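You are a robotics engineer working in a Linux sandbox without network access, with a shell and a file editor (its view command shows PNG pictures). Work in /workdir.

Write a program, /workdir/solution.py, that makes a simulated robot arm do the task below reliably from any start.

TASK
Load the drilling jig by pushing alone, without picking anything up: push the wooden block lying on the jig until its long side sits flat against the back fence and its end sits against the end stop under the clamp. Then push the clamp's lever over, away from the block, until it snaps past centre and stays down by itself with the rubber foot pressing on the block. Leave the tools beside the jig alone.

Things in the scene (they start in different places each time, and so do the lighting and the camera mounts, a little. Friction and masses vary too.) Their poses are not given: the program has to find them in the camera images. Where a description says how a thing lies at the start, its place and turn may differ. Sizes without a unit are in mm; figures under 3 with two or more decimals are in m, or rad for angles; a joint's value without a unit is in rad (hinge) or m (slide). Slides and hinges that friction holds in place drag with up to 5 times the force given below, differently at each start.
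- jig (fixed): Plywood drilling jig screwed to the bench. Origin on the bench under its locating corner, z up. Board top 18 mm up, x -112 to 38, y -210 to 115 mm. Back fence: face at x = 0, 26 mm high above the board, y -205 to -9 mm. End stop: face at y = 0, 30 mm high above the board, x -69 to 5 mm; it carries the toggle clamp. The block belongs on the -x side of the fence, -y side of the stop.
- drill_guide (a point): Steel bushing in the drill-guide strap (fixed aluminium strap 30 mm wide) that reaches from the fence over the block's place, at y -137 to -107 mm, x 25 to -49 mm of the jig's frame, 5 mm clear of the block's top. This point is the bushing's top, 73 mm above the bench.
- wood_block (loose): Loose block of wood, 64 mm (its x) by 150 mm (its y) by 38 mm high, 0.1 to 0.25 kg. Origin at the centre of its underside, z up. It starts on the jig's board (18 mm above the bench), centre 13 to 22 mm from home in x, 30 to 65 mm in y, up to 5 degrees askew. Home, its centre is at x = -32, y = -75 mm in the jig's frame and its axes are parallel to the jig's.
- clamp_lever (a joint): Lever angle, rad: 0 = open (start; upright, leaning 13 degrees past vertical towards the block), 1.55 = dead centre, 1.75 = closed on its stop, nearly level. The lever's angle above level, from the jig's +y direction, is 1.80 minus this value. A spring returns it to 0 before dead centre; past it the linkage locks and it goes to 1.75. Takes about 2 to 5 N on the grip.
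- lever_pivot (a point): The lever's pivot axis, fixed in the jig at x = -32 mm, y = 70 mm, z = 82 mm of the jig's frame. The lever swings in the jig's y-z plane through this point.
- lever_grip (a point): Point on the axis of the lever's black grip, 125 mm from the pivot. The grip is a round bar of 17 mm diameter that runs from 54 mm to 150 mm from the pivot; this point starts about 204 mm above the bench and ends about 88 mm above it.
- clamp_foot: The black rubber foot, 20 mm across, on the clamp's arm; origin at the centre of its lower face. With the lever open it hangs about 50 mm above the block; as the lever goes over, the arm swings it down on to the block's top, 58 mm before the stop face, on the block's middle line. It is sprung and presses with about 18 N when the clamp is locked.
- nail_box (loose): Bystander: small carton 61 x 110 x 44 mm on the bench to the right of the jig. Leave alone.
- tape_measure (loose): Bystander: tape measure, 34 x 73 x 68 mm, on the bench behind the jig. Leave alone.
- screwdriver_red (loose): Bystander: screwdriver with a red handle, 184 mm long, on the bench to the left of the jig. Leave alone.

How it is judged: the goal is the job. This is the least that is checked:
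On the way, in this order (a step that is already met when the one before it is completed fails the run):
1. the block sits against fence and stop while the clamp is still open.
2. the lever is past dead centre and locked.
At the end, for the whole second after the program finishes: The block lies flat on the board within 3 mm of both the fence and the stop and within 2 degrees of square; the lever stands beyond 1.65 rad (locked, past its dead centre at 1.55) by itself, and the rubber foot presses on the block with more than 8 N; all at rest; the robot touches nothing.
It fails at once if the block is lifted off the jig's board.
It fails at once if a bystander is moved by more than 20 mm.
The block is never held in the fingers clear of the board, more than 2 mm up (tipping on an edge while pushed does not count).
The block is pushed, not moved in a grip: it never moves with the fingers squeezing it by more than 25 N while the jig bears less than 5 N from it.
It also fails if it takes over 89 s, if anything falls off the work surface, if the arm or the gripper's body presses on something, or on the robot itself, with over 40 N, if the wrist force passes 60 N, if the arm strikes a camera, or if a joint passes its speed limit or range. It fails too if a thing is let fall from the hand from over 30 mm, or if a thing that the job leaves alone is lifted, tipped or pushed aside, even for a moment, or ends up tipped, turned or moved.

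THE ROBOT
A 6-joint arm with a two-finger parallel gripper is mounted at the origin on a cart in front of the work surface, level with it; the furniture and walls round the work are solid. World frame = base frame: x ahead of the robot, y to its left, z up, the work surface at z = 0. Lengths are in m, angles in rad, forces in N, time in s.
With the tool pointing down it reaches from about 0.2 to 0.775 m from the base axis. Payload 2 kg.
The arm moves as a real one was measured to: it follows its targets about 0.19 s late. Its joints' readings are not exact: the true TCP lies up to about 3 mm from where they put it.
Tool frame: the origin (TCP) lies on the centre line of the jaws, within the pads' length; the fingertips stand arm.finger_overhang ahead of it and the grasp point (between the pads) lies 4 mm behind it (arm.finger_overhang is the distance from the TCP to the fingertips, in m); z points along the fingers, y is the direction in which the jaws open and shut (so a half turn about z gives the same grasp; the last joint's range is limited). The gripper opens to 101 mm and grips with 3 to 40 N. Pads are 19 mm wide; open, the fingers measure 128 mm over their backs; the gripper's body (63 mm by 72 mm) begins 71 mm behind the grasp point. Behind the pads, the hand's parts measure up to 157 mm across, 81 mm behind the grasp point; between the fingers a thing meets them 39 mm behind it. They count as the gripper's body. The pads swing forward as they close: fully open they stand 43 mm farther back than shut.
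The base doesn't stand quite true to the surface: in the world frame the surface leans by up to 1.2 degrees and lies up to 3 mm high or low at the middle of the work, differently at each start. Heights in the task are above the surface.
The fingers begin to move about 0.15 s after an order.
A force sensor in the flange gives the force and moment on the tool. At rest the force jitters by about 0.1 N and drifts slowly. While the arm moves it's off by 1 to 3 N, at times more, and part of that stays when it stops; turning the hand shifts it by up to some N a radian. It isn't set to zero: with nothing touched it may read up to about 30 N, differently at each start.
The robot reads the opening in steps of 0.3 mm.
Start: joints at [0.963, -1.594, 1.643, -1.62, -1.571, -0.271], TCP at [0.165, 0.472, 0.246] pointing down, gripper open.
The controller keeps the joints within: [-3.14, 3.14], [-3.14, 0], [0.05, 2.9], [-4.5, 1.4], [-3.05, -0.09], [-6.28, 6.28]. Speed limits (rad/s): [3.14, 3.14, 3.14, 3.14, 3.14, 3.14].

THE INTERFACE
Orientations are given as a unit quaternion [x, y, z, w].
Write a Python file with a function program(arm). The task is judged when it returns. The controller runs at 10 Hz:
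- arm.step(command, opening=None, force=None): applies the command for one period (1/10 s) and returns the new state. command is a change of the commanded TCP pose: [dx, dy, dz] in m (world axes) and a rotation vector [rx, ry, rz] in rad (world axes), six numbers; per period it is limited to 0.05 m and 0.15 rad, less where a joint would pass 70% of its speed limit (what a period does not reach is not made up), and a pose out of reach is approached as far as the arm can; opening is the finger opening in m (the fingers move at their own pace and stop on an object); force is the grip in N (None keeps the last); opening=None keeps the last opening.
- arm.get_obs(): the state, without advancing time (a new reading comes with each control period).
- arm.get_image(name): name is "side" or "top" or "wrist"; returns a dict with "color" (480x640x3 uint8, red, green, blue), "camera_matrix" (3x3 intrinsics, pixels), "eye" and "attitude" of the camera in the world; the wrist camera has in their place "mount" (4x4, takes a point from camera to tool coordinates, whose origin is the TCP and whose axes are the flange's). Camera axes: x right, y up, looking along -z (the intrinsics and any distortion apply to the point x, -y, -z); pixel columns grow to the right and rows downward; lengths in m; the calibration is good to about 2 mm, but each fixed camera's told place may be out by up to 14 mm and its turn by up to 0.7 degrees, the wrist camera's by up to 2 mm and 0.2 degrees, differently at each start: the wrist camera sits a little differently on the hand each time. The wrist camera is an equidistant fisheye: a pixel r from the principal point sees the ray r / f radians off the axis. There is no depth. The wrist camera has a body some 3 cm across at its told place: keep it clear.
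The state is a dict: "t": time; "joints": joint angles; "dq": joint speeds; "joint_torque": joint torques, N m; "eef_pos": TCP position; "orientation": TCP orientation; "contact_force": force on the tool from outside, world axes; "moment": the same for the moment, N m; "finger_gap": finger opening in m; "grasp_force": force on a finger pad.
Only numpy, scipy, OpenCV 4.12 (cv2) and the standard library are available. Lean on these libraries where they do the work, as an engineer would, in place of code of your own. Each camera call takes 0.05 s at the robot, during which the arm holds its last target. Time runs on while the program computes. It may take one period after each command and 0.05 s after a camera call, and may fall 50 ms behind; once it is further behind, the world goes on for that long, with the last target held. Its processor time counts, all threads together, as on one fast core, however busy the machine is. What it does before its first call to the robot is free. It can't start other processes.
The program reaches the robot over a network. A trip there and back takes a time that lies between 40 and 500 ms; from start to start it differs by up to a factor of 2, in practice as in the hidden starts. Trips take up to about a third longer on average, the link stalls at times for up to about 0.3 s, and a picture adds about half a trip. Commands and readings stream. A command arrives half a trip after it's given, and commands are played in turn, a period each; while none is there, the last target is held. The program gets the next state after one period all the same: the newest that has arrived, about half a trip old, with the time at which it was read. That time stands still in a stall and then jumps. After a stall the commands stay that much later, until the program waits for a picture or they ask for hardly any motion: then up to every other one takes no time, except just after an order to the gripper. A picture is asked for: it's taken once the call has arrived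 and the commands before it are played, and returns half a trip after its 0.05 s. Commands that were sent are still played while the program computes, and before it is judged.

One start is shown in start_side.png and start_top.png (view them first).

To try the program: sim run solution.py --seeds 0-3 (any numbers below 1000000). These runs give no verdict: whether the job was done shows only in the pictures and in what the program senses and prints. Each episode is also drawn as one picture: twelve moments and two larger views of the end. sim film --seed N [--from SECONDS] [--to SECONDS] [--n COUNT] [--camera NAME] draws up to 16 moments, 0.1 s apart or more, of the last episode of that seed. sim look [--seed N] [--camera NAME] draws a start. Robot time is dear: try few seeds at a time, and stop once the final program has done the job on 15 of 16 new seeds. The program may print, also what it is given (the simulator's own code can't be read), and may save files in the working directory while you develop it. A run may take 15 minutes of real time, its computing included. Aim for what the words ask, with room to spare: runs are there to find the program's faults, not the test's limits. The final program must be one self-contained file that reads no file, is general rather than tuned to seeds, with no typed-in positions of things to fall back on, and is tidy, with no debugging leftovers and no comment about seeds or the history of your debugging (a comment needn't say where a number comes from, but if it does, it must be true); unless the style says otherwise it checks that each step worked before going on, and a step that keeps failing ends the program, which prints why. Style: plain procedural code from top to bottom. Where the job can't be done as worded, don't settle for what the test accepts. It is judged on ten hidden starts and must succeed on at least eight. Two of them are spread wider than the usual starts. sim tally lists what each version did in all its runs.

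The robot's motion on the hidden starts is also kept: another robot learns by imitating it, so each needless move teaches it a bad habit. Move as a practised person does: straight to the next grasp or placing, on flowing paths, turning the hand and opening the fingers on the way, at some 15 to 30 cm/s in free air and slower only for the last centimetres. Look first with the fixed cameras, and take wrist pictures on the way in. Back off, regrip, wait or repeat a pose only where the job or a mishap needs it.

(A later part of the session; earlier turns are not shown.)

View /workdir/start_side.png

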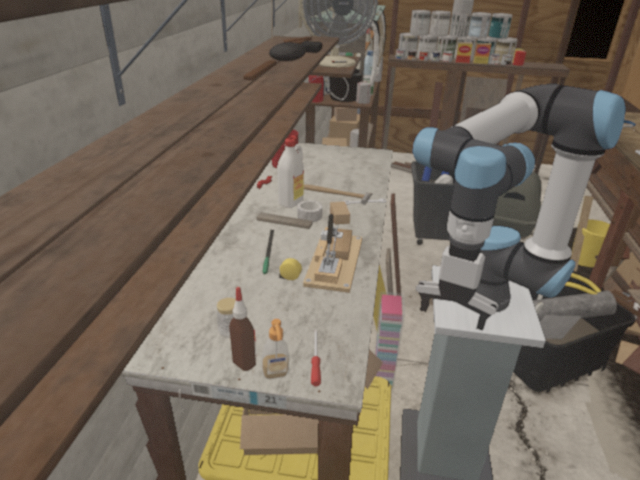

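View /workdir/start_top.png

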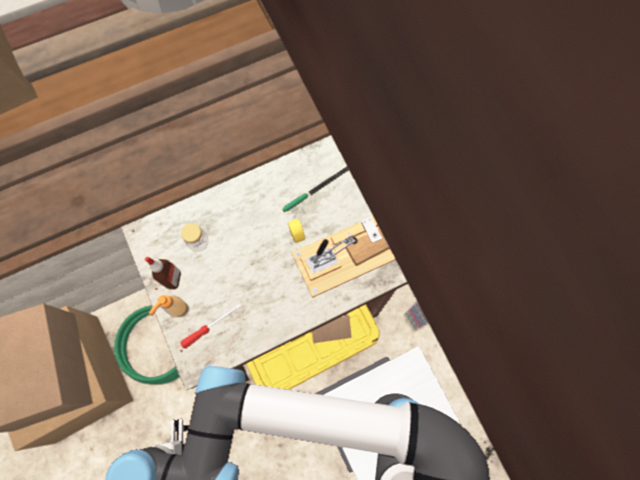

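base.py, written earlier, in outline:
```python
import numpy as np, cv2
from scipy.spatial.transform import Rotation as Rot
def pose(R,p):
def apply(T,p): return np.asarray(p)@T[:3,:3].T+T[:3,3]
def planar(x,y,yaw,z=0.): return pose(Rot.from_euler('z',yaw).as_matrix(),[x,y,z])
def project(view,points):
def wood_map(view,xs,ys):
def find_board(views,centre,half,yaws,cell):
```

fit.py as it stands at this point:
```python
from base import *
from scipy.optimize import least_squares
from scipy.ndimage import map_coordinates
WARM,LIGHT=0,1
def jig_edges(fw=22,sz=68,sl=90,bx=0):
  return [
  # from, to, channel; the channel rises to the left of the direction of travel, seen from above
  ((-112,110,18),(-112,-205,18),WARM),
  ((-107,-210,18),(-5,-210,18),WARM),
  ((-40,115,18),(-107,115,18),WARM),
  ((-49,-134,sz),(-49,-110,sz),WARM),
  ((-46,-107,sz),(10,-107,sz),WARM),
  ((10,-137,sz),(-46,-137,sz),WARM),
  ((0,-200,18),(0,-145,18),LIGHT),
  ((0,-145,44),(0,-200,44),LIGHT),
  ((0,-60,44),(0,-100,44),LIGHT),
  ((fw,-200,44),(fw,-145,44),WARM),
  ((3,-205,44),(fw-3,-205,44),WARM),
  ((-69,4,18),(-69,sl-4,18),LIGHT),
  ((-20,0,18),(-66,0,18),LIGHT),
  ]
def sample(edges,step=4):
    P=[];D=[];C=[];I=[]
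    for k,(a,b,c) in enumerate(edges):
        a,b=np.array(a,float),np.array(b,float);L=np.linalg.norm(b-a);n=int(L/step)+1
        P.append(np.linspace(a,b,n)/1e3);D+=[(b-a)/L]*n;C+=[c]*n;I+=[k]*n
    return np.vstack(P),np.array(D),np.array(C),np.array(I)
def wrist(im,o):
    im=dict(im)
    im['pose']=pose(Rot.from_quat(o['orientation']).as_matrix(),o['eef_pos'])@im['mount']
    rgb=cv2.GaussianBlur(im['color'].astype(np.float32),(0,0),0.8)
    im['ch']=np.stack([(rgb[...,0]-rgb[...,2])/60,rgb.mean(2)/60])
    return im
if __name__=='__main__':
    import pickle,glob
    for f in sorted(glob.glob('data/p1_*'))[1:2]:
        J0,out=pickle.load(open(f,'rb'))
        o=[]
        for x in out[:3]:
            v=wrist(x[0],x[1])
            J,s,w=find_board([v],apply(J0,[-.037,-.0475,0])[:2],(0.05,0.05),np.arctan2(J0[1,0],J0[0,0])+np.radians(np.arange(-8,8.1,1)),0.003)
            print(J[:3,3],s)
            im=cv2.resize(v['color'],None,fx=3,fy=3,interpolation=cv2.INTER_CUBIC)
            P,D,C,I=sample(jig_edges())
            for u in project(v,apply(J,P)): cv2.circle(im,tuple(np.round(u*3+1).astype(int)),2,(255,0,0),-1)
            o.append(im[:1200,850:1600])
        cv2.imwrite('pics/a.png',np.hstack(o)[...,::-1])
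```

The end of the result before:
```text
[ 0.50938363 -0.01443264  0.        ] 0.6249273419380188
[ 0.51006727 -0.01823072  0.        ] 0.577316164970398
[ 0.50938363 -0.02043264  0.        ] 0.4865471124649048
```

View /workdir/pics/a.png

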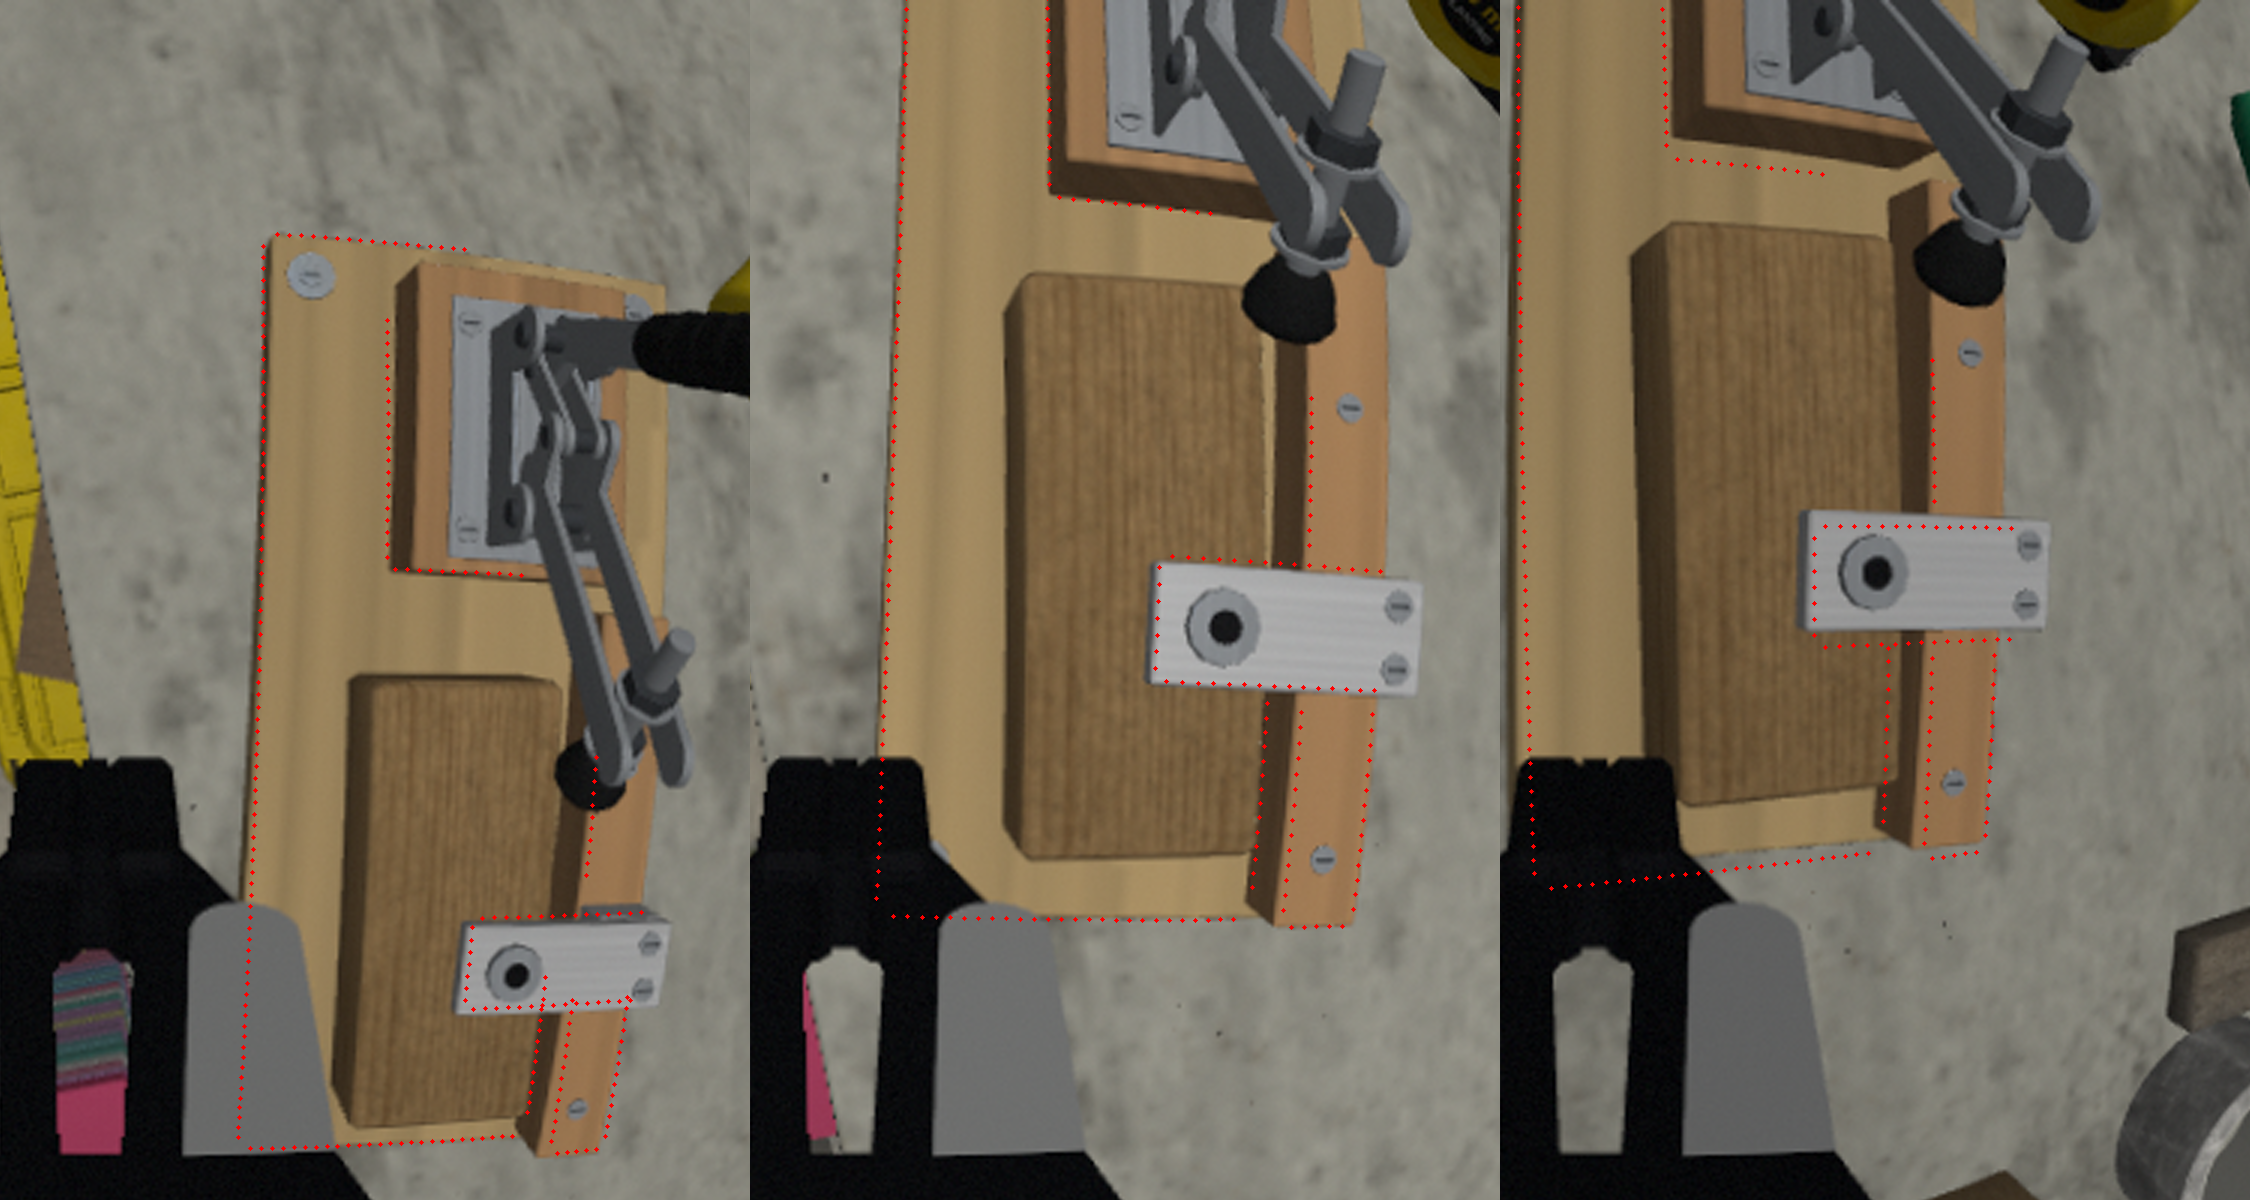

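```bash
cd /workdir; cat > fit.py <<'E'
from base import *
from scipy.optimize import least_squares
from scipy.ndimage import map_coordinates
WARM,LIGHT=0,1
JIG_EDGES=[
  ((-112,110),(-112,-205),0,18,WARM,1),
  ((-107,-210),(-5,-210),0,18,WARM,1),
  ((-50,115),(-107,115),0,18,WARM,1),
  ((-49,-110),(-49,-134),61,67,WARM,-1),
  ((10,-107),(-46,-107),61,67,WARM,-1),
  ((-46,-137),(10,-137),61,67,WARM,-1),
  ((0,-156),(0,-200),44,44,LIGHT,1),
  ((22,-200),(22,-145),44,44,WARM,1),
  ((3,-205),(19,-205),44,44,WARM,1),
  ((-69,86),(-69,4),18,48,LIGHT,-1),
  ((-66,0),(-25,0),18,48,LIGHT,-1),
]
BLOCK_EDGES=[
  ((-32,68),(-32,-68),2,36,LIGHT,-1),
  ((15,75),(-26,75),2,36,LIGHT,-1),
  ((-26,-75),(20,-75),2,36,LIGHT,-1),
]
HAND=np.array([(280,246),(350,246),(358,282),(386,306),(403,380),(456,450),(460,479),(170,479),(174,450),(227,380),(244,306),(272,282)])
def wrist(im,o):
    im=dict(im)
    im['pose']=pose(Rot.from_quat(o['orientation']).as_matrix(),o['eef_pos'])@im['mount']
    rgb=cv2.GaussianBlur(im['color'].astype(np.float32),(0,0),0.8)
    ch=np.stack([rgb[...,0]-rgb[...,2],rgb.mean(2)])
    ch[:,cv2.fillPoly(np.zeros(rgb.shape[:2],np.uint8),[HAND],1)>0]=np.nan
    im['ch']=ch
    return im
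def outline(view,T,edges):
    eye=apply(np.linalg.inv(T),view['pose'][:3,3])
    rows=[]
    for k,(a,b,low,high,ch,sign) in enumerate(edges):
        a,b=np.array(a)/1e3,np.array(b)/1e3
        L=np.linalg.norm(b-a);d=(b-a)/L
        z=low if (eye[:2]-a)@[d[1],-d[0]]>0 else high
        rows+=[[*p,z/1e3,*d,0,ch,sign,k] for p in np.linspace(a,b,int(L/0.003)+1)]
    rows=np.array(rows)
    P=rows[:,:3];uv=project(view,apply(T,P))
    t=project(view,apply(T,P+1e-3*rows[:,3:6]))-uv
    n=t[:,::-1]*[1,-1]/np.linalg.norm(t,axis=1,keepdims=True)*rows[:,7:8]
    return P,uv,n,rows[:,6],rows[:,8]
def contrast(view,uv,n,ch):
    def at(q): return map_coordinates(view['ch'],[np.broadcast_to(ch,q.shape[:-1]),q[...,1],q[...,0]],order=1,cval=np.nan)
    return np.nan_to_num(at(uv+n)-at(uv-n))
def refine(view,T,edges,delta,sigma,reaches):
    x=np.zeros(len(sigma))
    for reach in reaches:
        P,uv,n,ch,I=outline(view,T@delta(x),edges)
        off=np.arange(-reach,reach+.01,0.25)
        g=contrast(view,uv+off[:,None,None]*n,n,ch)
        k=g.argmax(0); ok=(g.max(0)>6)&(k>0)&(k<len(off)-1)
        hit=(uv+off[k,None]*n)[ok]
        def res(x): return np.r_[((project(view,apply(T@delta(x),P[ok]))-hit)*n[ok]).sum(1),x/sigma]
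        r=least_squares(res,x,x_scale=sigma,loss='cauchy',f_scale=reach/4,max_nfev=8); x=r.x
    e=r.fun[:ok.sum()]
    return T@delta(x),(abs(e)<1).sum(),len(P),{int(i):(round(np.median(e[I[ok]==i]),2).item(),int((I[ok]==i).sum())) for i in np.unique(I[ok])}
def spatial(x): return pose(Rot.from_rotvec(x[3:]).as_matrix(),x[:3])
def fit_jig(v,J): return refine(v,J,JIG_EDGES,spatial,np.array([.02,.02,.005,.005,.005,.05]),(12,8,4,2,2))
def fit_block(v,J):
    T=J@planar(-.045,-.11,0,.018)
    P,uv,n,ch,I=outline(v,T,BLOCK_EDGES)
    shifts=np.stack(np.meshgrid(np.arange(-.024,.018,.0015),np.arange(-.05,.04,.0015),[0]),-1).reshape(-1,1,3)
    best=(-1,)
    for yaw in np.radians(np.arange(-9,9.1,1.5)):
        Q=apply(planar(0,0,yaw),P[::3])
        s=np.clip(contrast(v,project(v,apply(T,Q+shifts)),n[::3],ch[::3]),0,15).sum(1)
        if s.max()>best[0]: best=(s.max(),*shifts[s.argmax(),0,:2],yaw)
    return refine(v,T@planar(*best[1:]),BLOCK_EDGES,lambda x:planar(*x),np.array([.01,.01,.1]),(4,2,2))
if __name__=='__main__':
    import pickle,glob,time
    np.set_printoptions(precision=2,suppress=True,linewidth=200)
    for f in sorted(glob.glob('data/p1_*')):
        J0,out=pickle.load(open(f,'rb'));print(f)
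        for x in out:
            t0=time.process_time()
            v=wrist(x[0],x[2])
            J,s,w=find_board([v],apply(J0,[-.037,-.0475,0])[:2],(0.05,0.05),np.arctan2(J0[1,0],J0[0,0])+np.radians(np.arange(-8,8.1,1)),0.003)
            t1=time.process_time()
            J,a,b,e=fit_jig(v,J)
            t2=time.process_time()
            B,a2,b2,e2=fit_block(v,J);B=np.linalg.inv(J)@B
            print(apply(J,[-.05,-.13,.03])*1e3,Rot.from_matrix(J[:3,:3]).as_euler('xyz',True),a,b,'|',B[:2,3]*1e3,np.degrees(B[1,0]).round(2),a2,b2,np.diff([t0,t1,t2,time.process_time()]))
            print('      ',e,e2)
E
OMP_NUM_THREADS=1 python3 fit.py
```

```text
data/p1_0.1358.pkl
[454.45 -83.86  24.9 ] [ 1.47 -1.95 -9.89] 190 289 | [ -50.23 -114.16] -4.97 45 76 [0.04 0.05 0.13]
       {0: (0.0, 62), 1: (0.18, 16), 2: (0.23, 19), 3: (-0.09, 9), 4: (0.02, 15), 5: (0.02, 19), 6: (1.73, 10), 7: (0.52, 18), 8: (-0.57, 6), 9: (-0.46, 28), 10: (-0.32, 14)} {0: (-0.02, 23), 1: (-0.03, 14), 2: (-0.06, 8)}
[453.15 -85.08  24.17] [  1.46   0.24 -10.49] 194 289 | [ -48.72 -114.84] -4.54 59 76 [0.03 0.04 0.14]
       {0: (-0.0, 74), 1: (-0.03, 15), 3: (0.27, 9), 4: (-0.01, 19), 5: (-0.23, 19), 6: (-0.0, 15), 8: (-0.04, 6), 9: (-0.01, 23), 10: (-0.0, 14)} {0: (0.02, 36), 1: (0.01, 14), 2: (0.0, 10)}
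[455.7  -82.75  26.6 ] [  1.39  -2.49 -10.36] 168 289 | [ -49.88 -114.64] -4.85 61 76 [0.03 0.04 0.15]
       {0: (-0.02, 78), 1: (0.0, 11), 3: (0.08, 9), 4: (0.24, 19), 5: (0.01, 19), 6: (1.47, 11), 7: (1.27, 19), 8: (-0.5, 6), 9: (-0.96, 16), 10: (0.0, 14)} {0: (0.0, 41), 1: (-0.01, 14), 2: (-0.24, 6)}
[453.33 -92.69  22.09] [ -2.02  -1.61 -10.89] 101 289 | [ -50.32 -103.59] -4.97 48 76 [0.03 0.04 0.15]
       {0: (-0.01, 59), 1: (-0.03, 8), 3: (0.15, 7), 7: (-0.03, 16), 9: (-0.04, 11)} {0: (0.0, 31), 1: (-0.04, 14), 2: (-0.47, 3)}
[453.66 -83.09  27.1 ] [  1.32   0.17 -10.48] 158 289 | [ -48.93 -115.32] -4.54 59 76 [0.03 0.04 0.14]
       {0: (0.02, 59), 1: (-0.02, 35), 3: (-0.04, 9), 4: (-0.05, 19), 5: (-0.07, 15), 6: (-0.1, 15), 8: (-0.47, 6)} {0: (-0.01, 43), 2: (0.05, 16)}
data/p1_0.1583.pkl
[ 435.08 -134.86   27.41] [  1.34  -2.3  -11.78] 202 289 | [ -48.79 -108.13] 2.0 68 76 [0.04 0.04 0.14]
       {0: (-0.22, 73), 1: (-0.21, 20), 2: (0.02, 19), 3: (0.01, 9), 4: (0.0, 13), 5: (-0.25, 19), 6: (1.82, 9), 7: (0.42, 18), 8: (-0.6, 6), 9: (-0.95, 28), 10: (-0.26, 14)} {0: (-0.0, 40), 1: (-0.26, 14), 2: (-0.62, 16)}
[ 433.5  -136.01   27.36] [  1.29   0.03 -12.14] 199 289 | [ -47.   -108.37] 2.24 76 76 [0.04 0.04 0.15]
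       {0: (-0.03, 78), 1: (-0.01, 18), 3: (0.54, 9), 4: (-0.01, 19), 5: (-0.23, 19), 6: (-0.04, 15), 8: (-0.03, 6), 9: (-0.27, 21), 10: (0.13, 14)} {0: (-0.01, 46), 1: (-0.28, 14), 2: (-0.22, 16)}
[ 436.28 -133.9    30.51] [  1.24  -2.82 -12.34] 175 289 | [ -48.89 -108.34] 2.41 72 76 [0.04 0.04 0.15]
       {0: (0.01, 75), 1: (-0.25, 15), 3: (0.02, 9), 4: (0.01, 19), 5: (-0.24, 19), 7: (0.2, 19), 8: (-0.66, 6), 10: (-0.23, 14)} {0: (-0.02, 44), 1: (-0.26, 14), 2: (-0.24, 14)}
[ 435.15 -145.14   22.41] [ -4.21  -0.9  -13.4 ] 91 289 | [-49.26 -96.19] 1.82 48 76 [0.03 0.04 0.15]
       {0: (0.01, 60), 3: (-0.12, 8), 5: (-0.0, 1), 7: (0.05, 16), 9: (-0.02, 9)} {0: (-0.0, 35), 1: (-0.02, 14)}
[ 433.59 -134.31   30.47] [  0.66   0.53 -12.08] 155 289 | [ -47.11 -108.47] 2.23 55 76 [0.04 0.04 0.14]
       {0: (0.01, 56), 1: (0.01, 35), 3: (-0.21, 9), 4: (0.05, 19), 5: (-0.09, 15), 6: (-0.23, 15), 8: (-0.64, 6)} {0: (0.01, 39), 2: (0.05, 16)}
data/p1_0.1715.pkl
[ 515.63 -159.95   25.82] [ 0.94 -1.82 11.8 ] 164 289 | [ -53.47 -125.27] -1.31 43 76 [0.03 0.04 0.14]
       {0: (-0.26, 67), 1: (-0.19, 2), 2: (-0.02, 19), 3: (-0.03, 9), 4: (0.23, 13), 5: (0.01, 19), 6: (1.81, 4), 7: (0.19, 18), 8: (-0.58, 6), 9: (-1.19, 28), 10: (0.02, 14)} {0: (-0.02, 24), 1: (-0.14, 14), 2: (-0.48, 6)}
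[ 514.57 -162.23   30.69] [-0.68 -0.57 11.31] 202 289 | [ -51.93 -125.83] -1.17 52 76 [0.03 0.04 0.15]
       {0: (-0.01, 79), 1: (0.24, 15), 3: (-0.02, 9), 4: (0.48, 19), 5: (0.28, 19), 7: (-0.01, 19), 9: (-0.24, 28), 10: (0.13, 14)} {0: (-0.02, 38), 1: (0.08, 14)}
[ 517.12 -158.49   27.58] [ 0.82 -2.56 11.24] 155 289 | [ -53.58 -124.96] -1.0 49 76 [0.03 0.04 0.15]
       {0: (0.03, 76), 3: (-0.02, 9), 4: (0.28, 19), 5: (0.0, 19), 7: (0.26, 19), 8: (-0.51, 6), 10: (-0.05, 14)} {0: (0.01, 33), 1: (-0.02, 14), 2: (-1.0, 3)}
[ 520.2  -185.92   17.94] [ 0.23 -9.62 11.18] 100 289 | [-50.55 -98.2 ] -0.71 36 76 [0.04 0.04 0.15]
       {0: (0.0, 62), 1: (0.48, 8), 4: (-0.25, 2), 5: (0.05, 1), 6: (0.09, 6), 7: (-0.01, 10), 9: (0.04, 16)} {0: (0.0, 24), 1: (0.01, 14)}
[ 513.95 -159.84   28.42] [ 0.35  1.26 11.42] 156 289 | [ -51.62 -125.53] -1.06 73 76 [0.03 0.04 0.15]
       {0: (-0.0, 62), 1: (0.01, 35), 3: (0.01, 9), 4: (0.01, 19), 5: (0.02, 15), 6: (0.04, 15), 8: (-0.01, 1)} {0: (-0.01, 46), 1: (-0.54, 14), 2: (-0.22, 16)}
```

```bash
cd /workdir; cat > bundle.py <<'E'
from fit import *
import pickle,glob
np.set_printoptions(precision=2,suppress=True,linewidth=200)
S=[]
for f in sorted(glob.glob('data/p1_*')):
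    J0,out=pickle.load(open(f,'rb'))
    vs=[wrist(x[0],x[2]) for x in out]
    J,s,w=find_board([vs[1]],apply(J0,[-.037,-.0475,0])[:2],(0.05,0.05),np.arctan2(J0[1,0],J0[0,0])+np.radians(np.arange(-8,8.1,1)),0.003)
    S.append((fit_jig(vs[1],J)[0],vs))
E_=JIG_EDGES;ne=len(E_)
out=np.array([[b[1]-a[1],a[0]-b[0],0] for a,b,*_ in E_],float);out/=np.linalg.norm(out,axis=1)[:,None]
x=np.zeros(12*3+2*ne+3)
sig=np.r_[np.tile([.02,.02,.02,.05,.05,.05,.002,.002,.002,.003,.003,.003],3),np.full(ne,.003),np.full(ne,.001),.01,2,2]
def pr(x,s,v,P,I):
    v=dict(v);v['pose']=v['pose']@spatial(x[12*s+6:12*s+12])
    K=v['camera_matrix'].copy();K[0,0]*=1+x[-3];K[:2,2]+=x[-2:];v['camera_matrix']=K
    I=I.astype(int)
    return project(v,apply(S[s][0]@spatial(x[12*s:12*s+6]),P+out[I]*x[36+I,None]+x[36+ne+I,None]*[0,0,1]))
for reach in (7,4,2.5,2.5):
    M=[]
    for s,(J,vs) in enumerate(S):
        for v in vs:
            P,uv,n,ch,I=outline(v,J,E_);uv=pr(x,s,v,P,I)
            off=np.arange(-reach,reach+.01,0.25)
            g=contrast(v,uv+off[:,None,None]*n,n,ch)
            k=g.argmax(0); ok=(g.max(0)>6)&(k>0)&(k<len(off)-1)
            M.append((s,v,P[ok],I[ok],(uv+off[k,None]*n)[ok],n[ok]))
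    res=lambda x:[((pr(x,s,v,P,I)-h)*n).sum(1) for s,v,P,I,h,n in M]
    x=least_squares(lambda x:np.concatenate(res(x)+[x/sig]),x,x_scale=sig,loss='soft_l1',f_scale=.5,max_nfev=15).x
print(x[36:36+ne]*1e3);print(x[36+ne:-3]*1e3);print(x[-3:]*[100,1,1])
for s in range(3):
    J=S[s][0]@spatial(x[12*s:12*s+6]);print(apply(J,[-.05,-.13,.03])*1e3,Rot.from_matrix(J[:3,:3]).as_euler('xyz',True),x[12*s+6:12*s+12]*1e3)
for r,m in zip(res(x),M): print({int(i):(round(np.median(r[m[3]==i]),1).item(),int((m[3]==i).sum())) for i in np.unique(m[3])})
E
OMP_NUM_THREADS=1 python3 bundle.py
```

```text
[ 0.17  3.4  -0.4   0.69  0.17  0.76  0.33  2.84  6.68  0.15 -1.01]
[11.39 -1.45 -0.07  2.99 -0.3   0.09  2.34  3.19 -9.35 -2.23 -0.29]
[-1.59  3.96  3.63]
[446.93 -90.55  24.73] [ 2.74  0.61 -9.32] [ -0.01 -13.62  -2.78   0.69   6.76  19.61]
[ 427.62 -142.78   28.94] [  2.37   0.92 -11.27] [ -0.14 -15.08  -2.11   1.     4.47  15.23]
[ 512.4  -175.03   27.26] [ 1.9   1.57 12.38] [  0.15 -19.22  -2.36  -1.02   7.44  18.29]
{0: (0.0, 62), 1: (-0.2, 15), 2: (0.0, 19), 3: (0.7, 9), 4: (0.3, 17), 5: (0.5, 19), 6: (-0.2, 15), 7: (0.2, 18), 8: (0.0, 5), 9: (0.2, 28), 10: (-0.7, 14)}
{0: (0.4, 71), 1: (0.9, 15), 3: (0.6, 9), 5: (-2.2, 18), 6: (0.2, 15), 7: (-0.4, 19), 8: (-0.0, 6), 9: (-0.2, 22), 10: (-3.1, 4)}
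{0: (0.5, 74), 1: (-0.5, 10), 3: (0.2, 9), 4: (-0.2, 19), 5: (1.0, 19), 6: (-0.7, 15), 7: (1.0, 19), 8: (-0.6, 5), 9: (0.2, 16), 10: (0.0, 14)}
{0: (-0.2, 56), 3: (-0.1, 9), 4: (0.1, 13), 5: (-0.3, 19), 6: (0.3, 15), 7: (-0.3, 16), 8: (-1.3, 1), 9: (0.1, 9), 10: (-0.0, 14)}
{0: (-0.2, 57), 1: (-0.3, 35), 3: (-0.3, 9), 4: (0.0, 19), 5: (-0.1, 15), 6: (0.2, 15), 7: (0.1, 19), 8: (0.0, 6)}
{0: (-0.2, 71), 1: (-0.4, 18), 2: (-0.1, 19), 3: (0.2, 9), 4: (0.6, 13), 5: (-0.0, 19), 6: (0.1, 15), 7: (-0.3, 18), 8: (0.5, 5), 9: (0.2, 28), 10: (-1.0, 14)}
{0: (0.4, 75), 1: (0.9, 18), 3: (0.3, 9), 5: (-2.5, 7), 6: (0.2, 15), 7: (-0.5, 19), 8: (-0.3, 6), 9: (-0.2, 21), 10: (-3.1, 10)}
{0: (-0.0, 72), 1: (-0.3, 14), 3: (-0.2, 9), 4: (-0.3, 19), 5: (0.4, 19), 6: (-0.5, 15), 7: (0.7, 19), 8: (-0.9, 5), 9: (0.0, 14), 10: (0.4, 14)}
{0: (-0.2, 55), 3: (-0.7, 9), 4: (0.0, 12), 5: (-0.3, 19), 6: (0.3, 15), 7: (-0.3, 16), 8: (-1.0, 1), 9: (-0.3, 8), 10: (0.8, 14)}
{0: (-0.2, 54), 1: (-0.0, 35), 3: (-0.3, 9), 4: (-0.1, 19), 5: (-0.1, 15), 6: (-0.3, 15), 7: (0.0, 19), 8: (0.8, 6)}
{0: (0.0, 66), 1: (2.3, 1), 2: (0.1, 19), 3: (-0.0, 9), 4: (0.3, 14), 5: (0.5, 19), 6: (0.3, 15), 7: (-0.0, 18), 8: (0.6, 6), 9: (-0.3, 28), 10: (-0.6, 14)}
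{0: (0.1, 76), 1: (0.9, 1), 3: (0.6, 9), 5: (-2.0, 19), 6: (0.2, 15), 7: (-0.5, 19), 8: (0.5, 6), 9: (0.0, 27), 10: (-3.2, 2)}
{0: (-0.3, 73), 3: (-0.2, 9), 4: (0.0, 19), 5: (0.7, 19), 6: (-0.2, 15), 7: (0.5, 19), 8: (0.2, 5), 9: (0.0, 21), 10: (0.2, 14)}
{0: (-0.2, 55), 3: (-0.2, 9), 4: (-0.2, 12), 5: (-0.2, 19), 6: (0.2, 15), 7: (-0.0, 15), 8: (-1.0, 1), 9: (-0.2, 14), 10: (1.7, 14)}
{0: (0.0, 60), 1: (0.0, 35), 3: (-0.2, 9), 4: (0.4, 19), 5: (-0.1, 15), 6: (0.3, 15), 7: (0.0, 15), 8: (-0.5, 6)}
```

```bash
cd /workdir; sed -i 's/((22,-200),(22,-145)/((25,-200),(25,-145)/' fit.py; OMP_NUM_THREADS=1 python3 fit.py; cat > ov.py <<'E'
from fit import *
import pickle
J0,out=pickle.load(open('data/p1_0.1583.pkl','rb'));o=[]
for x in [out[i] for i in (1,2,4)]:
    v=wrist(x[0],x[2])
    J,s,w=find_board([v],apply(J0,[-.037,-.0475,0])[:2],(0.05,0.05),np.arctan2(J0[1,0],J0[0,0])+np.radians(np.arange(-8,8.1,1)),0.003)
    J=fit_jig(v,J)[0];B=fit_block(v,J)[0]
    im=cv2.resize(v['color'],None,fx=4,fy=4,interpolation=cv2.INTER_CUBIC)
    for T,E_,c in((J,JIG_EDGES,(255,0,0)),(B,BLOCK_EDGES,(0,255,0))):
        for u in outline(v,T,E_)[1]: cv2.circle(im,tuple(np.round(u*4+1.5).astype(int)),2,c,-1)
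    o.append(im[:1300,(1250 if len(o)<2 else 850):][:,:850])
cv2.imwrite('pics/a.png',np.hstack(o)[...,::-1])
E
python3 ov.py
```

View /workdir/pics/a.png

```text
data/p1_0.1358.pkl
[453.58 -83.94  23.77] [  1.53  -0.77 -10.39] 215 289 | [ -49.3  -114.18] -4.66 45 76 [0.04 0.04 0.14]
       {0: (-0.24, 62), 1: (0.69, 15), 2: (0.25, 19), 3: (0.4, 9), 4: (0.03, 15), 5: (-0.02, 19), 6: (0.26, 15), 7: (0.01, 18), 8: (-0.26, 6), 9: (-0.81, 28), 10: (-0.02, 13)} {0: (-0.0, 23), 1: (-0.24, 14), 2: (-0.38, 8)}
[453.19 -85.09  24.39] [  1.43   0.03 -10.46] 213 289 | [ -48.8  -114.85] -4.55 59 76 [0.04 0.03 0.13]
       {0: (0.0, 74), 1: (-0.28, 15), 3: (0.26, 9), 4: (0.0, 19), 5: (-0.25, 19), 6: (0.25, 15), 7: (0.25, 19), 8: (-0.15, 6), 9: (0.0, 23), 10: (-0.22, 14)} {0: (0.02, 36), 1: (-0.0, 14), 2: (0.14, 10)}
[455.84 -82.81  25.04] [  1.72  -1.82 -10.51] 190 289 | [ -49.62 -114.23] -4.6 56 76 [0.03 0.03 0.15]
       {0: (-0.05, 77), 1: (0.77, 11), 3: (0.26, 9), 4: (-0.03, 19), 5: (0.01, 19), 6: (0.51, 15), 7: (-0.25, 19), 8: (0.28, 6), 9: (-1.2, 16), 10: (0.29, 14)} {0: (0.0, 41), 1: (-0.02, 14), 2: (-1.23, 6)}
[453.4  -97.76  18.79] [ -1.28  -0.36 -10.81] 109 289 | [-50.23 -98.94] -4.88 45 76 [0.03 0.04 0.14]
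       {0: (-0.04, 59), 1: (-0.18, 7), 3: (0.33, 7), 5: (-0.41, 1), 6: (0.76, 12), 7: (0.39, 16), 9: (-0.14, 11)} {0: (0.01, 31), 1: (-0.0, 14)}
[453.77 -83.17  27.61] [  1.49   0.08 -10.52] 176 289 | [ -48.88 -115.19] -4.57 58 76 [0.03 0.04 0.12]
       {0: (0.01, 59), 1: (-0.03, 35), 3: (-0.25, 9), 4: (0.02, 19), 5: (-0.02, 15), 6: (0.02, 15), 7: (0.02, 19), 8: (-0.7, 6)} {0: (0.03, 43), 2: (-0.06, 16)}
data/p1_0.1583.pkl
[ 434.39 -135.07   26.31] [  1.47  -0.72 -12.32] 204 289 | [ -48.03 -107.85] 2.61 63 76 [0.03 0.04 0.13]
       {0: (-0.21, 72), 1: (0.25, 19), 2: (0.15, 19), 3: (0.16, 9), 4: (0.0, 14), 5: (-0.26, 19), 6: (0.47, 15), 7: (-0.08, 18), 8: (-0.1, 6), 9: (-1.56, 24), 10: (0.24, 14)} {0: (-0.0, 40), 1: (-0.25, 14), 2: (-0.99, 16)}
[ 433.54 -136.03   27.56] [  1.28   0.   -12.11] 218 289 | [ -47.08 -108.33] 2.21 76 76 [0.03 0.03 0.13]
       {0: (-0.01, 78), 1: (-0.04, 18), 3: (0.25, 9), 4: (0.0, 19), 5: (-0.24, 19), 6: (0.26, 15), 7: (0.23, 19), 8: (-0.17, 6), 9: (-0.26, 21), 10: (0.02, 14)} {0: (-0.01, 46), 1: (-0.24, 14), 2: (-0.25, 16)}
[ 436.85 -133.98   27.55] [  1.83  -1.78 -12.43] 176 289 | [ -48.71 -107.37] 2.65 58 76 [0.03 0.04 0.13]
       {0: (-0.03, 75), 1: (1.39, 14), 3: (0.24, 9), 4: (-0.53, 19), 5: (-0.21, 19), 6: (0.52, 15), 7: (-0.27, 19), 8: (0.77, 6), 10: (0.3, 14)} {0: (0.0, 44), 1: (-0.03, 14), 2: (-1.84, 2)}
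[ 436.27 -144.76   19.23] [ -2.97  -0.13 -13.13] 101 289 | [-49.18 -96.48] 1.97 49 76 [0.03 0.03 0.12]
       {0: (0.03, 60), 3: (0.74, 8), 5: (-0.06, 1), 6: (0.75, 14), 7: (0.37, 18), 9: (-0.36, 9)} {0: (0.0, 36), 1: (-0.05, 14)}
[ 433.62 -134.32   30.58] [  0.7    0.51 -12.09] 174 289 | [ -47.12 -108.43] 2.25 55 76 [0.03 0.03 0.11]
       {0: (0.01, 56), 1: (0.01, 35), 3: (-0.26, 9), 4: (0.03, 19), 5: (-0.08, 15), 6: (-0.22, 15), 7: (0.02, 19), 8: (-0.64, 6)} {0: (0.01, 39), 2: (-0.03, 16)}
data/p1_0.1715.pkl
[ 514.92 -160.45   24.72] [ 1.09 -0.05 11.15] 177 289 | [ -52.46 -125.06] -0.63 39 76 [0.03 0.03 0.13]
       {0: (-0.01, 67), 1: (0.7, 1), 2: (0.0, 19), 3: (0.06, 9), 4: (0.24, 13), 5: (0.01, 19), 6: (0.45, 15), 7: (0.04, 18), 8: (0.19, 6), 9: (-1.64, 8), 10: (0.49, 14)} {0: (0.01, 24), 1: (-0.13, 14), 2: (-1.02, 7)}
[ 514.99 -161.76   25.35] [ 0.79  0.05 11.38] 207 289 | [ -51.72 -125.22] -1.12 63 76 [0.03 0.04 0.13]
       {0: (-0.03, 79), 1: (0.89, 2), 3: (0.8, 9), 4: (-0.01, 19), 5: (0.01, 19), 6: (0.21, 15), 7: (0.04, 19), 8: (0.01, 6), 9: (-0.22, 28), 10: (0.13, 14)} {0: (0.0, 39), 1: (-0.28, 14), 2: (-0.48, 10)}
[ 518.06 -158.22   23.62] [ 2.14 -1.4  11.39] 165 289 | [ -53.39 -124.09] -0.79 48 76 [0.03 0.03 0.13]
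       {0: (-0.04, 76), 3: (0.0, 9), 4: (-0.26, 19), 5: (-0.26, 19), 6: (0.46, 15), 7: (0.3, 19), 10: (-0.03, 14)} {0: (-0.04, 34), 1: (-0.02, 14)}
[ 523.99 -187.96   15.98] [-2.33 -2.46 10.73] 104 289 | [-52.73 -96.2 ] -1.12 38 76 [0.03 0.03 0.13]
       {0: (-0.0, 62), 1: (0.0, 8), 6: (-0.0, 7), 7: (-0.01, 11), 9: (0.02, 16)} {0: (0.02, 24), 1: (-0.05, 14)}
[ 514.06 -159.85   29.1 ] [ 0.59  1.07 11.34] 172 289 | [ -51.55 -125.47] -0.99 76 76 [0.03 0.04 0.13]
       {0: (0.02, 62), 1: (-0.02, 35), 3: (0.02, 9), 4: (0.22, 19), 5: (-0.01, 15), 6: (0.22, 15), 7: (0.26, 18)} {0: (0.01, 46), 1: (-0.0, 14), 2: (-0.02, 16)}
```

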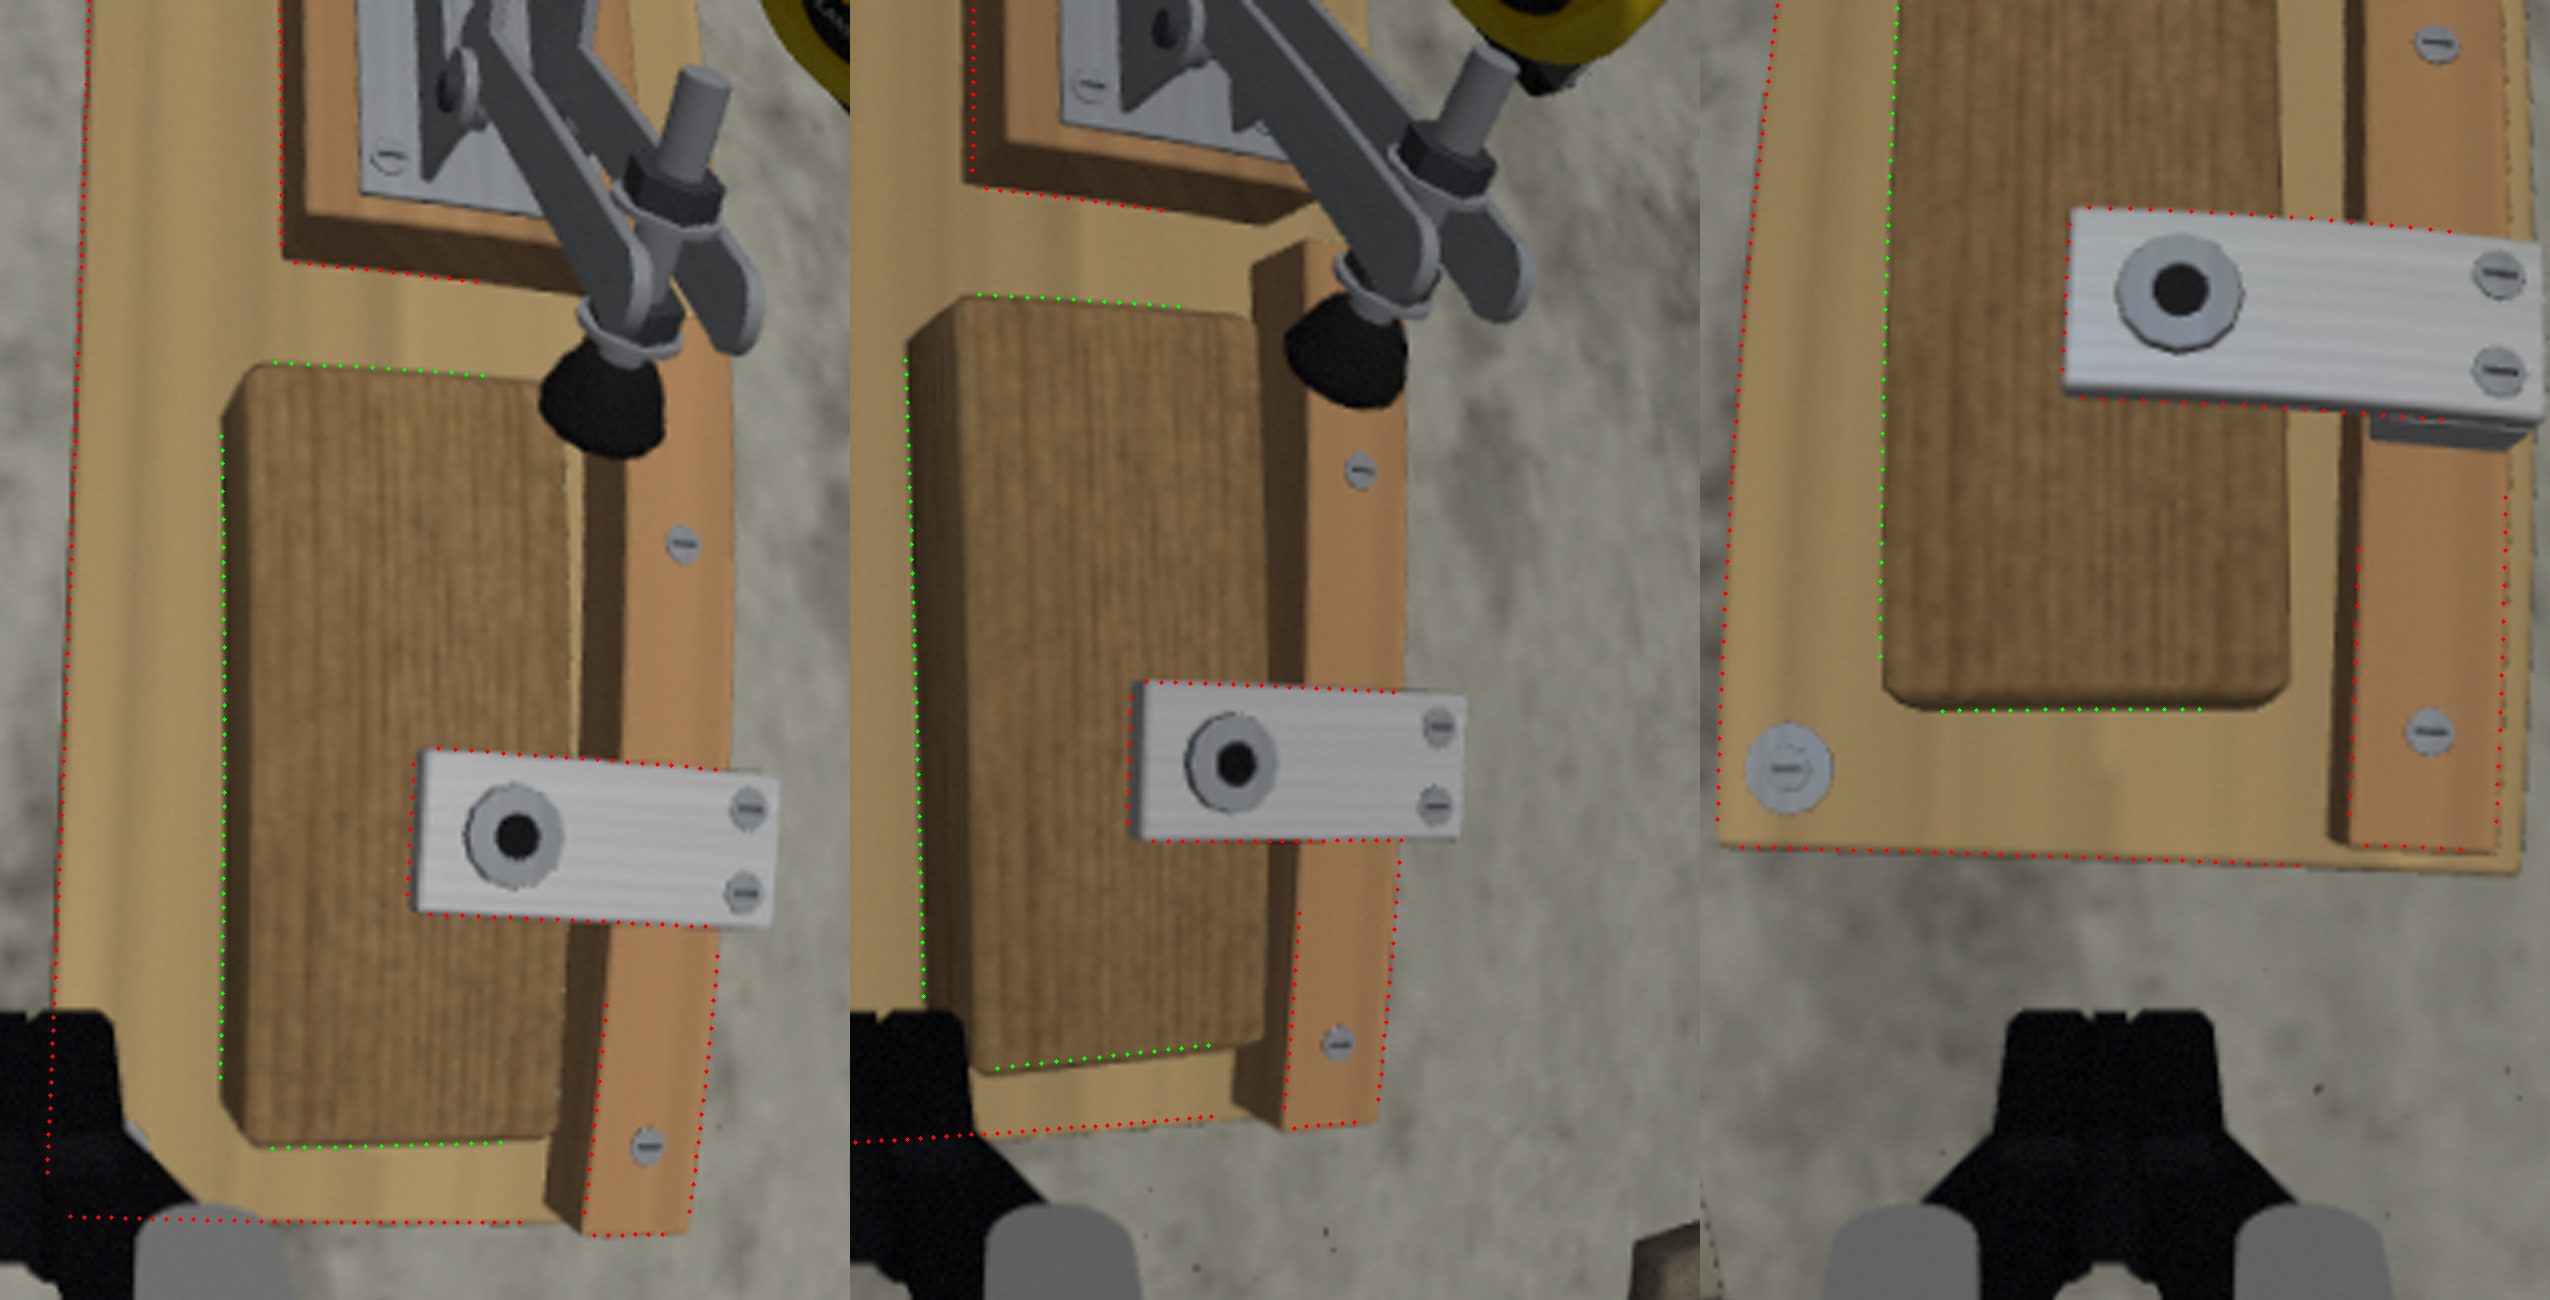

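```bash
cd /workdir; sed -i 's/,0,18,WARM/,18,18,WARM/' fit.py; OMP_NUM_THREADS=1 python3 fit.py | grep -v '{'
sed -i "s/S.append((fit_jig(vs\[1\],J)\[0\],vs))/S.append((fit_jig(vs[1],J)[0],[vs[i] for i in (0,1,2,4)]))/; s/for reach in (7,4,2.5,2.5)/for reach in (4,3,2.5)/; s/np.concatenate(res(x)+\[x\/sig\])/np.concatenate([r\/(1+(r\/.7)**2)**.25 for r in res(x)]+[x\/sig*3])/; s/loss='soft_l1',f_scale=.5,//" bundle.py;  OMP_NUM_THREADS=1 python3 bundle.py
```

```text
data/p1_0.1358.pkl
[452.94 -83.84  24.92] [  1.44   0.07 -10.24] 216 289 | [ -48.73 -113.93] -4.6 44 76 [0.04 0.04 0.15]
[453.19 -85.09  24.39] [  1.43   0.03 -10.46] 213 289 | [ -48.8  -114.85] -4.55 59 76 [0.04 0.04 0.15]
[453.85 -82.48  28.11] [  1.28  -0.16 -10.46] 193 289 | [ -48.34 -114.94] -4.68 62 76 [0.03 0.04 0.16]
[449.61 -94.11  25.8 ] [  1.21   0.07 -10.47] 100 289 | [ -48.55 -101.15] -4.49 47 76 [0.04 0.04 0.14]
[453.77 -83.17  27.61] [  1.49   0.08 -10.52] 176 289 | [ -48.88 -115.19] -4.57 58 76 [0.03 0.03 0.13]
data/p1_0.1583.pkl
[ 433.24 -134.71   27.84] [  1.27   0.04 -11.98] 229 289 | [ -46.99 -107.79] 2.26 68 76 [0.04 0.04 0.15]
[ 433.27 -135.95   28.03] [  1.29   0.43 -12.11] 214 289 | [ -46.84 -108.39] 2.27 76 76 [0.04 0.04 0.14]
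[ 433.92 -133.49   31.72] [  1.03  -0.01 -12.33] 199 289 | [ -46.76 -108.29] 2.41 72 76 [0.04 0.04 0.16]
[ 428.99 -147.22   28.89] [  0.96   0.18 -12.23] 92 289 | [-46.63 -92.33] 2.42 53 76 [0.03 0.04 0.15]
[ 433.62 -134.32   30.58] [  0.7    0.51 -12.09] 174 289 | [ -47.12 -108.43] 2.25 55 76 [0.04 0.04 0.14]
data/p1_0.1715.pkl
[ 513.3 -160.6   27.3] [ 0.49  1.12 11.43] 207 289 | [ -51.22 -124.74] -0.91 43 76 [0.04 0.04 0.15]
[ 514.57 -161.87   26.69] [ 0.59  1.09 11.33] 204 289 | [ -51.37 -125.27] -1.01 63 76 [0.03 0.04 0.14]
[ 514.33 -159.24   29.66] [ 0.4   0.35 11.14] 186 289 | [ -51.23 -125.19] -0.91 50 76 [0.03 0.04 0.14]
[ 517.31 -185.13   25.97] [ 0.34  0.01 11.21] 94 289 | [-50.84 -97.76] -0.78 41 76 [0.03 0.04 0.14]
[ 514.06 -159.85   29.1 ] [ 0.59  1.07 11.34] 172 289 | [ -51.55 -125.47] -0.99 76 76 [0.03 0.03 0.13]
[ 0.12 -0.41 -0.4  -0.37 -0.17 -0.06  0.06 -0.13 -0.53 -0.08  0.38]
[-0.12 -0.04 -0.01  0.01 -0.09 -0.17 -0.05  0.52 -0.05  0.19 -0.13]
[-0.89 -1.61 -1.44]
[454.55 -84.63  29.95] [  0.97  -0.7  -10.33] [ 0.01  0.03 -0.18 -0.21 -0.92  2.56]
[ 434.43 -135.91   34.  ] [  0.67  -0.31 -12.16] [-0.03 -0.14  0.5  -0.84 -0.65  1.3 ]
[ 515.44 -161.02   33.22] [ 0.28  0.22 11.37] [-0.12 -0.3   1.16 -0.46 -1.17  2.31]
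{0: (0.5, 61), 1: (0.2, 15), 2: (-0.0, 19), 3: (0.5, 9), 4: (0.1, 19), 5: (0.0, 19), 6: (-0.2, 15), 7: (0.2, 18), 8: (-0.3, 6), 9: (-0.2, 28), 10: (-0.3, 14)}
{0: (-0.3, 74), 1: (0.7, 15), 3: (-0.5, 9), 4: (2.1, 18), 5: (-2.1, 19), 6: (1.0, 15), 7: (-1.0, 19), 8: (1.0, 6), 9: (-0.0, 22), 10: (-1.8, 14)}
{0: (0.0, 73), 1: (-0.9, 10), 3: (0.0, 9), 4: (-1.6, 19), 5: (1.2, 19), 6: (-0.3, 15), 7: (0.7, 19), 8: (-0.5, 6), 9: (0.7, 16), 10: (2.1, 13)}
{0: (0.0, 59), 1: (-0.2, 35), 3: (0.0, 9), 4: (0.1, 19), 5: (-0.0, 15), 6: (-0.0, 15), 7: (-0.0, 19)}
{0: (0.3, 71), 1: (-0.4, 18), 2: (0.0, 19), 3: (0.2, 9), 4: (-0.2, 13), 5: (-0.2, 19), 6: (-0.2, 15), 7: (0.2, 18), 8: (-0.2, 6), 9: (-0.1, 28), 10: (0.3, 14)}
{0: (-0.2, 73), 1: (0.7, 18), 3: (-0.2, 9), 4: (2.1, 19), 5: (-2.1, 16), 6: (0.8, 15), 7: (-0.8, 19), 8: (0.9, 6), 9: (-0.3, 21), 10: (-1.5, 14)}
{0: (0.3, 71), 1: (-0.8, 14), 3: (0.0, 9), 4: (-1.9, 18), 5: (1.0, 19), 6: (-0.2, 15), 7: (0.7, 19), 8: (-0.3, 6), 9: (0.5, 15), 10: (2.2, 10)}
{0: (0.0, 56), 1: (0.3, 35), 3: (-0.0, 9), 4: (-0.2, 19), 5: (-0.0, 15), 6: (-0.5, 15), 7: (-0.3, 19), 8: (-0.6, 6)}
{0: (0.5, 65), 1: (0.4, 1), 2: (-0.0, 19), 3: (0.2, 9), 4: (0.0, 14), 5: (0.0, 19), 6: (-0.2, 15), 7: (0.5, 18), 8: (-0.1, 6), 9: (-0.5, 28), 10: (0.1, 14)}
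{0: (-0.3, 74), 1: (0.7, 1), 3: (0.0, 9), 4: (2.1, 16), 5: (-1.8, 19), 6: (0.5, 15), 7: (-0.5, 19), 8: (1.0, 6), 9: (0.0, 27), 10: (-1.9, 13)}
{0: (-0.2, 71), 3: (-0.0, 9), 4: (-1.4, 13), 5: (1.2, 19), 6: (0.0, 15), 7: (0.5, 19), 8: (-0.4, 6), 9: (0.5, 21), 10: (1.8, 14)}
{0: (0.0, 62), 1: (0.0, 35), 3: (0.0, 9), 4: (0.1, 19), 5: (0.2, 15), 6: (0.2, 15), 7: (-0.1, 18), 8: (3.3, 3)}
```

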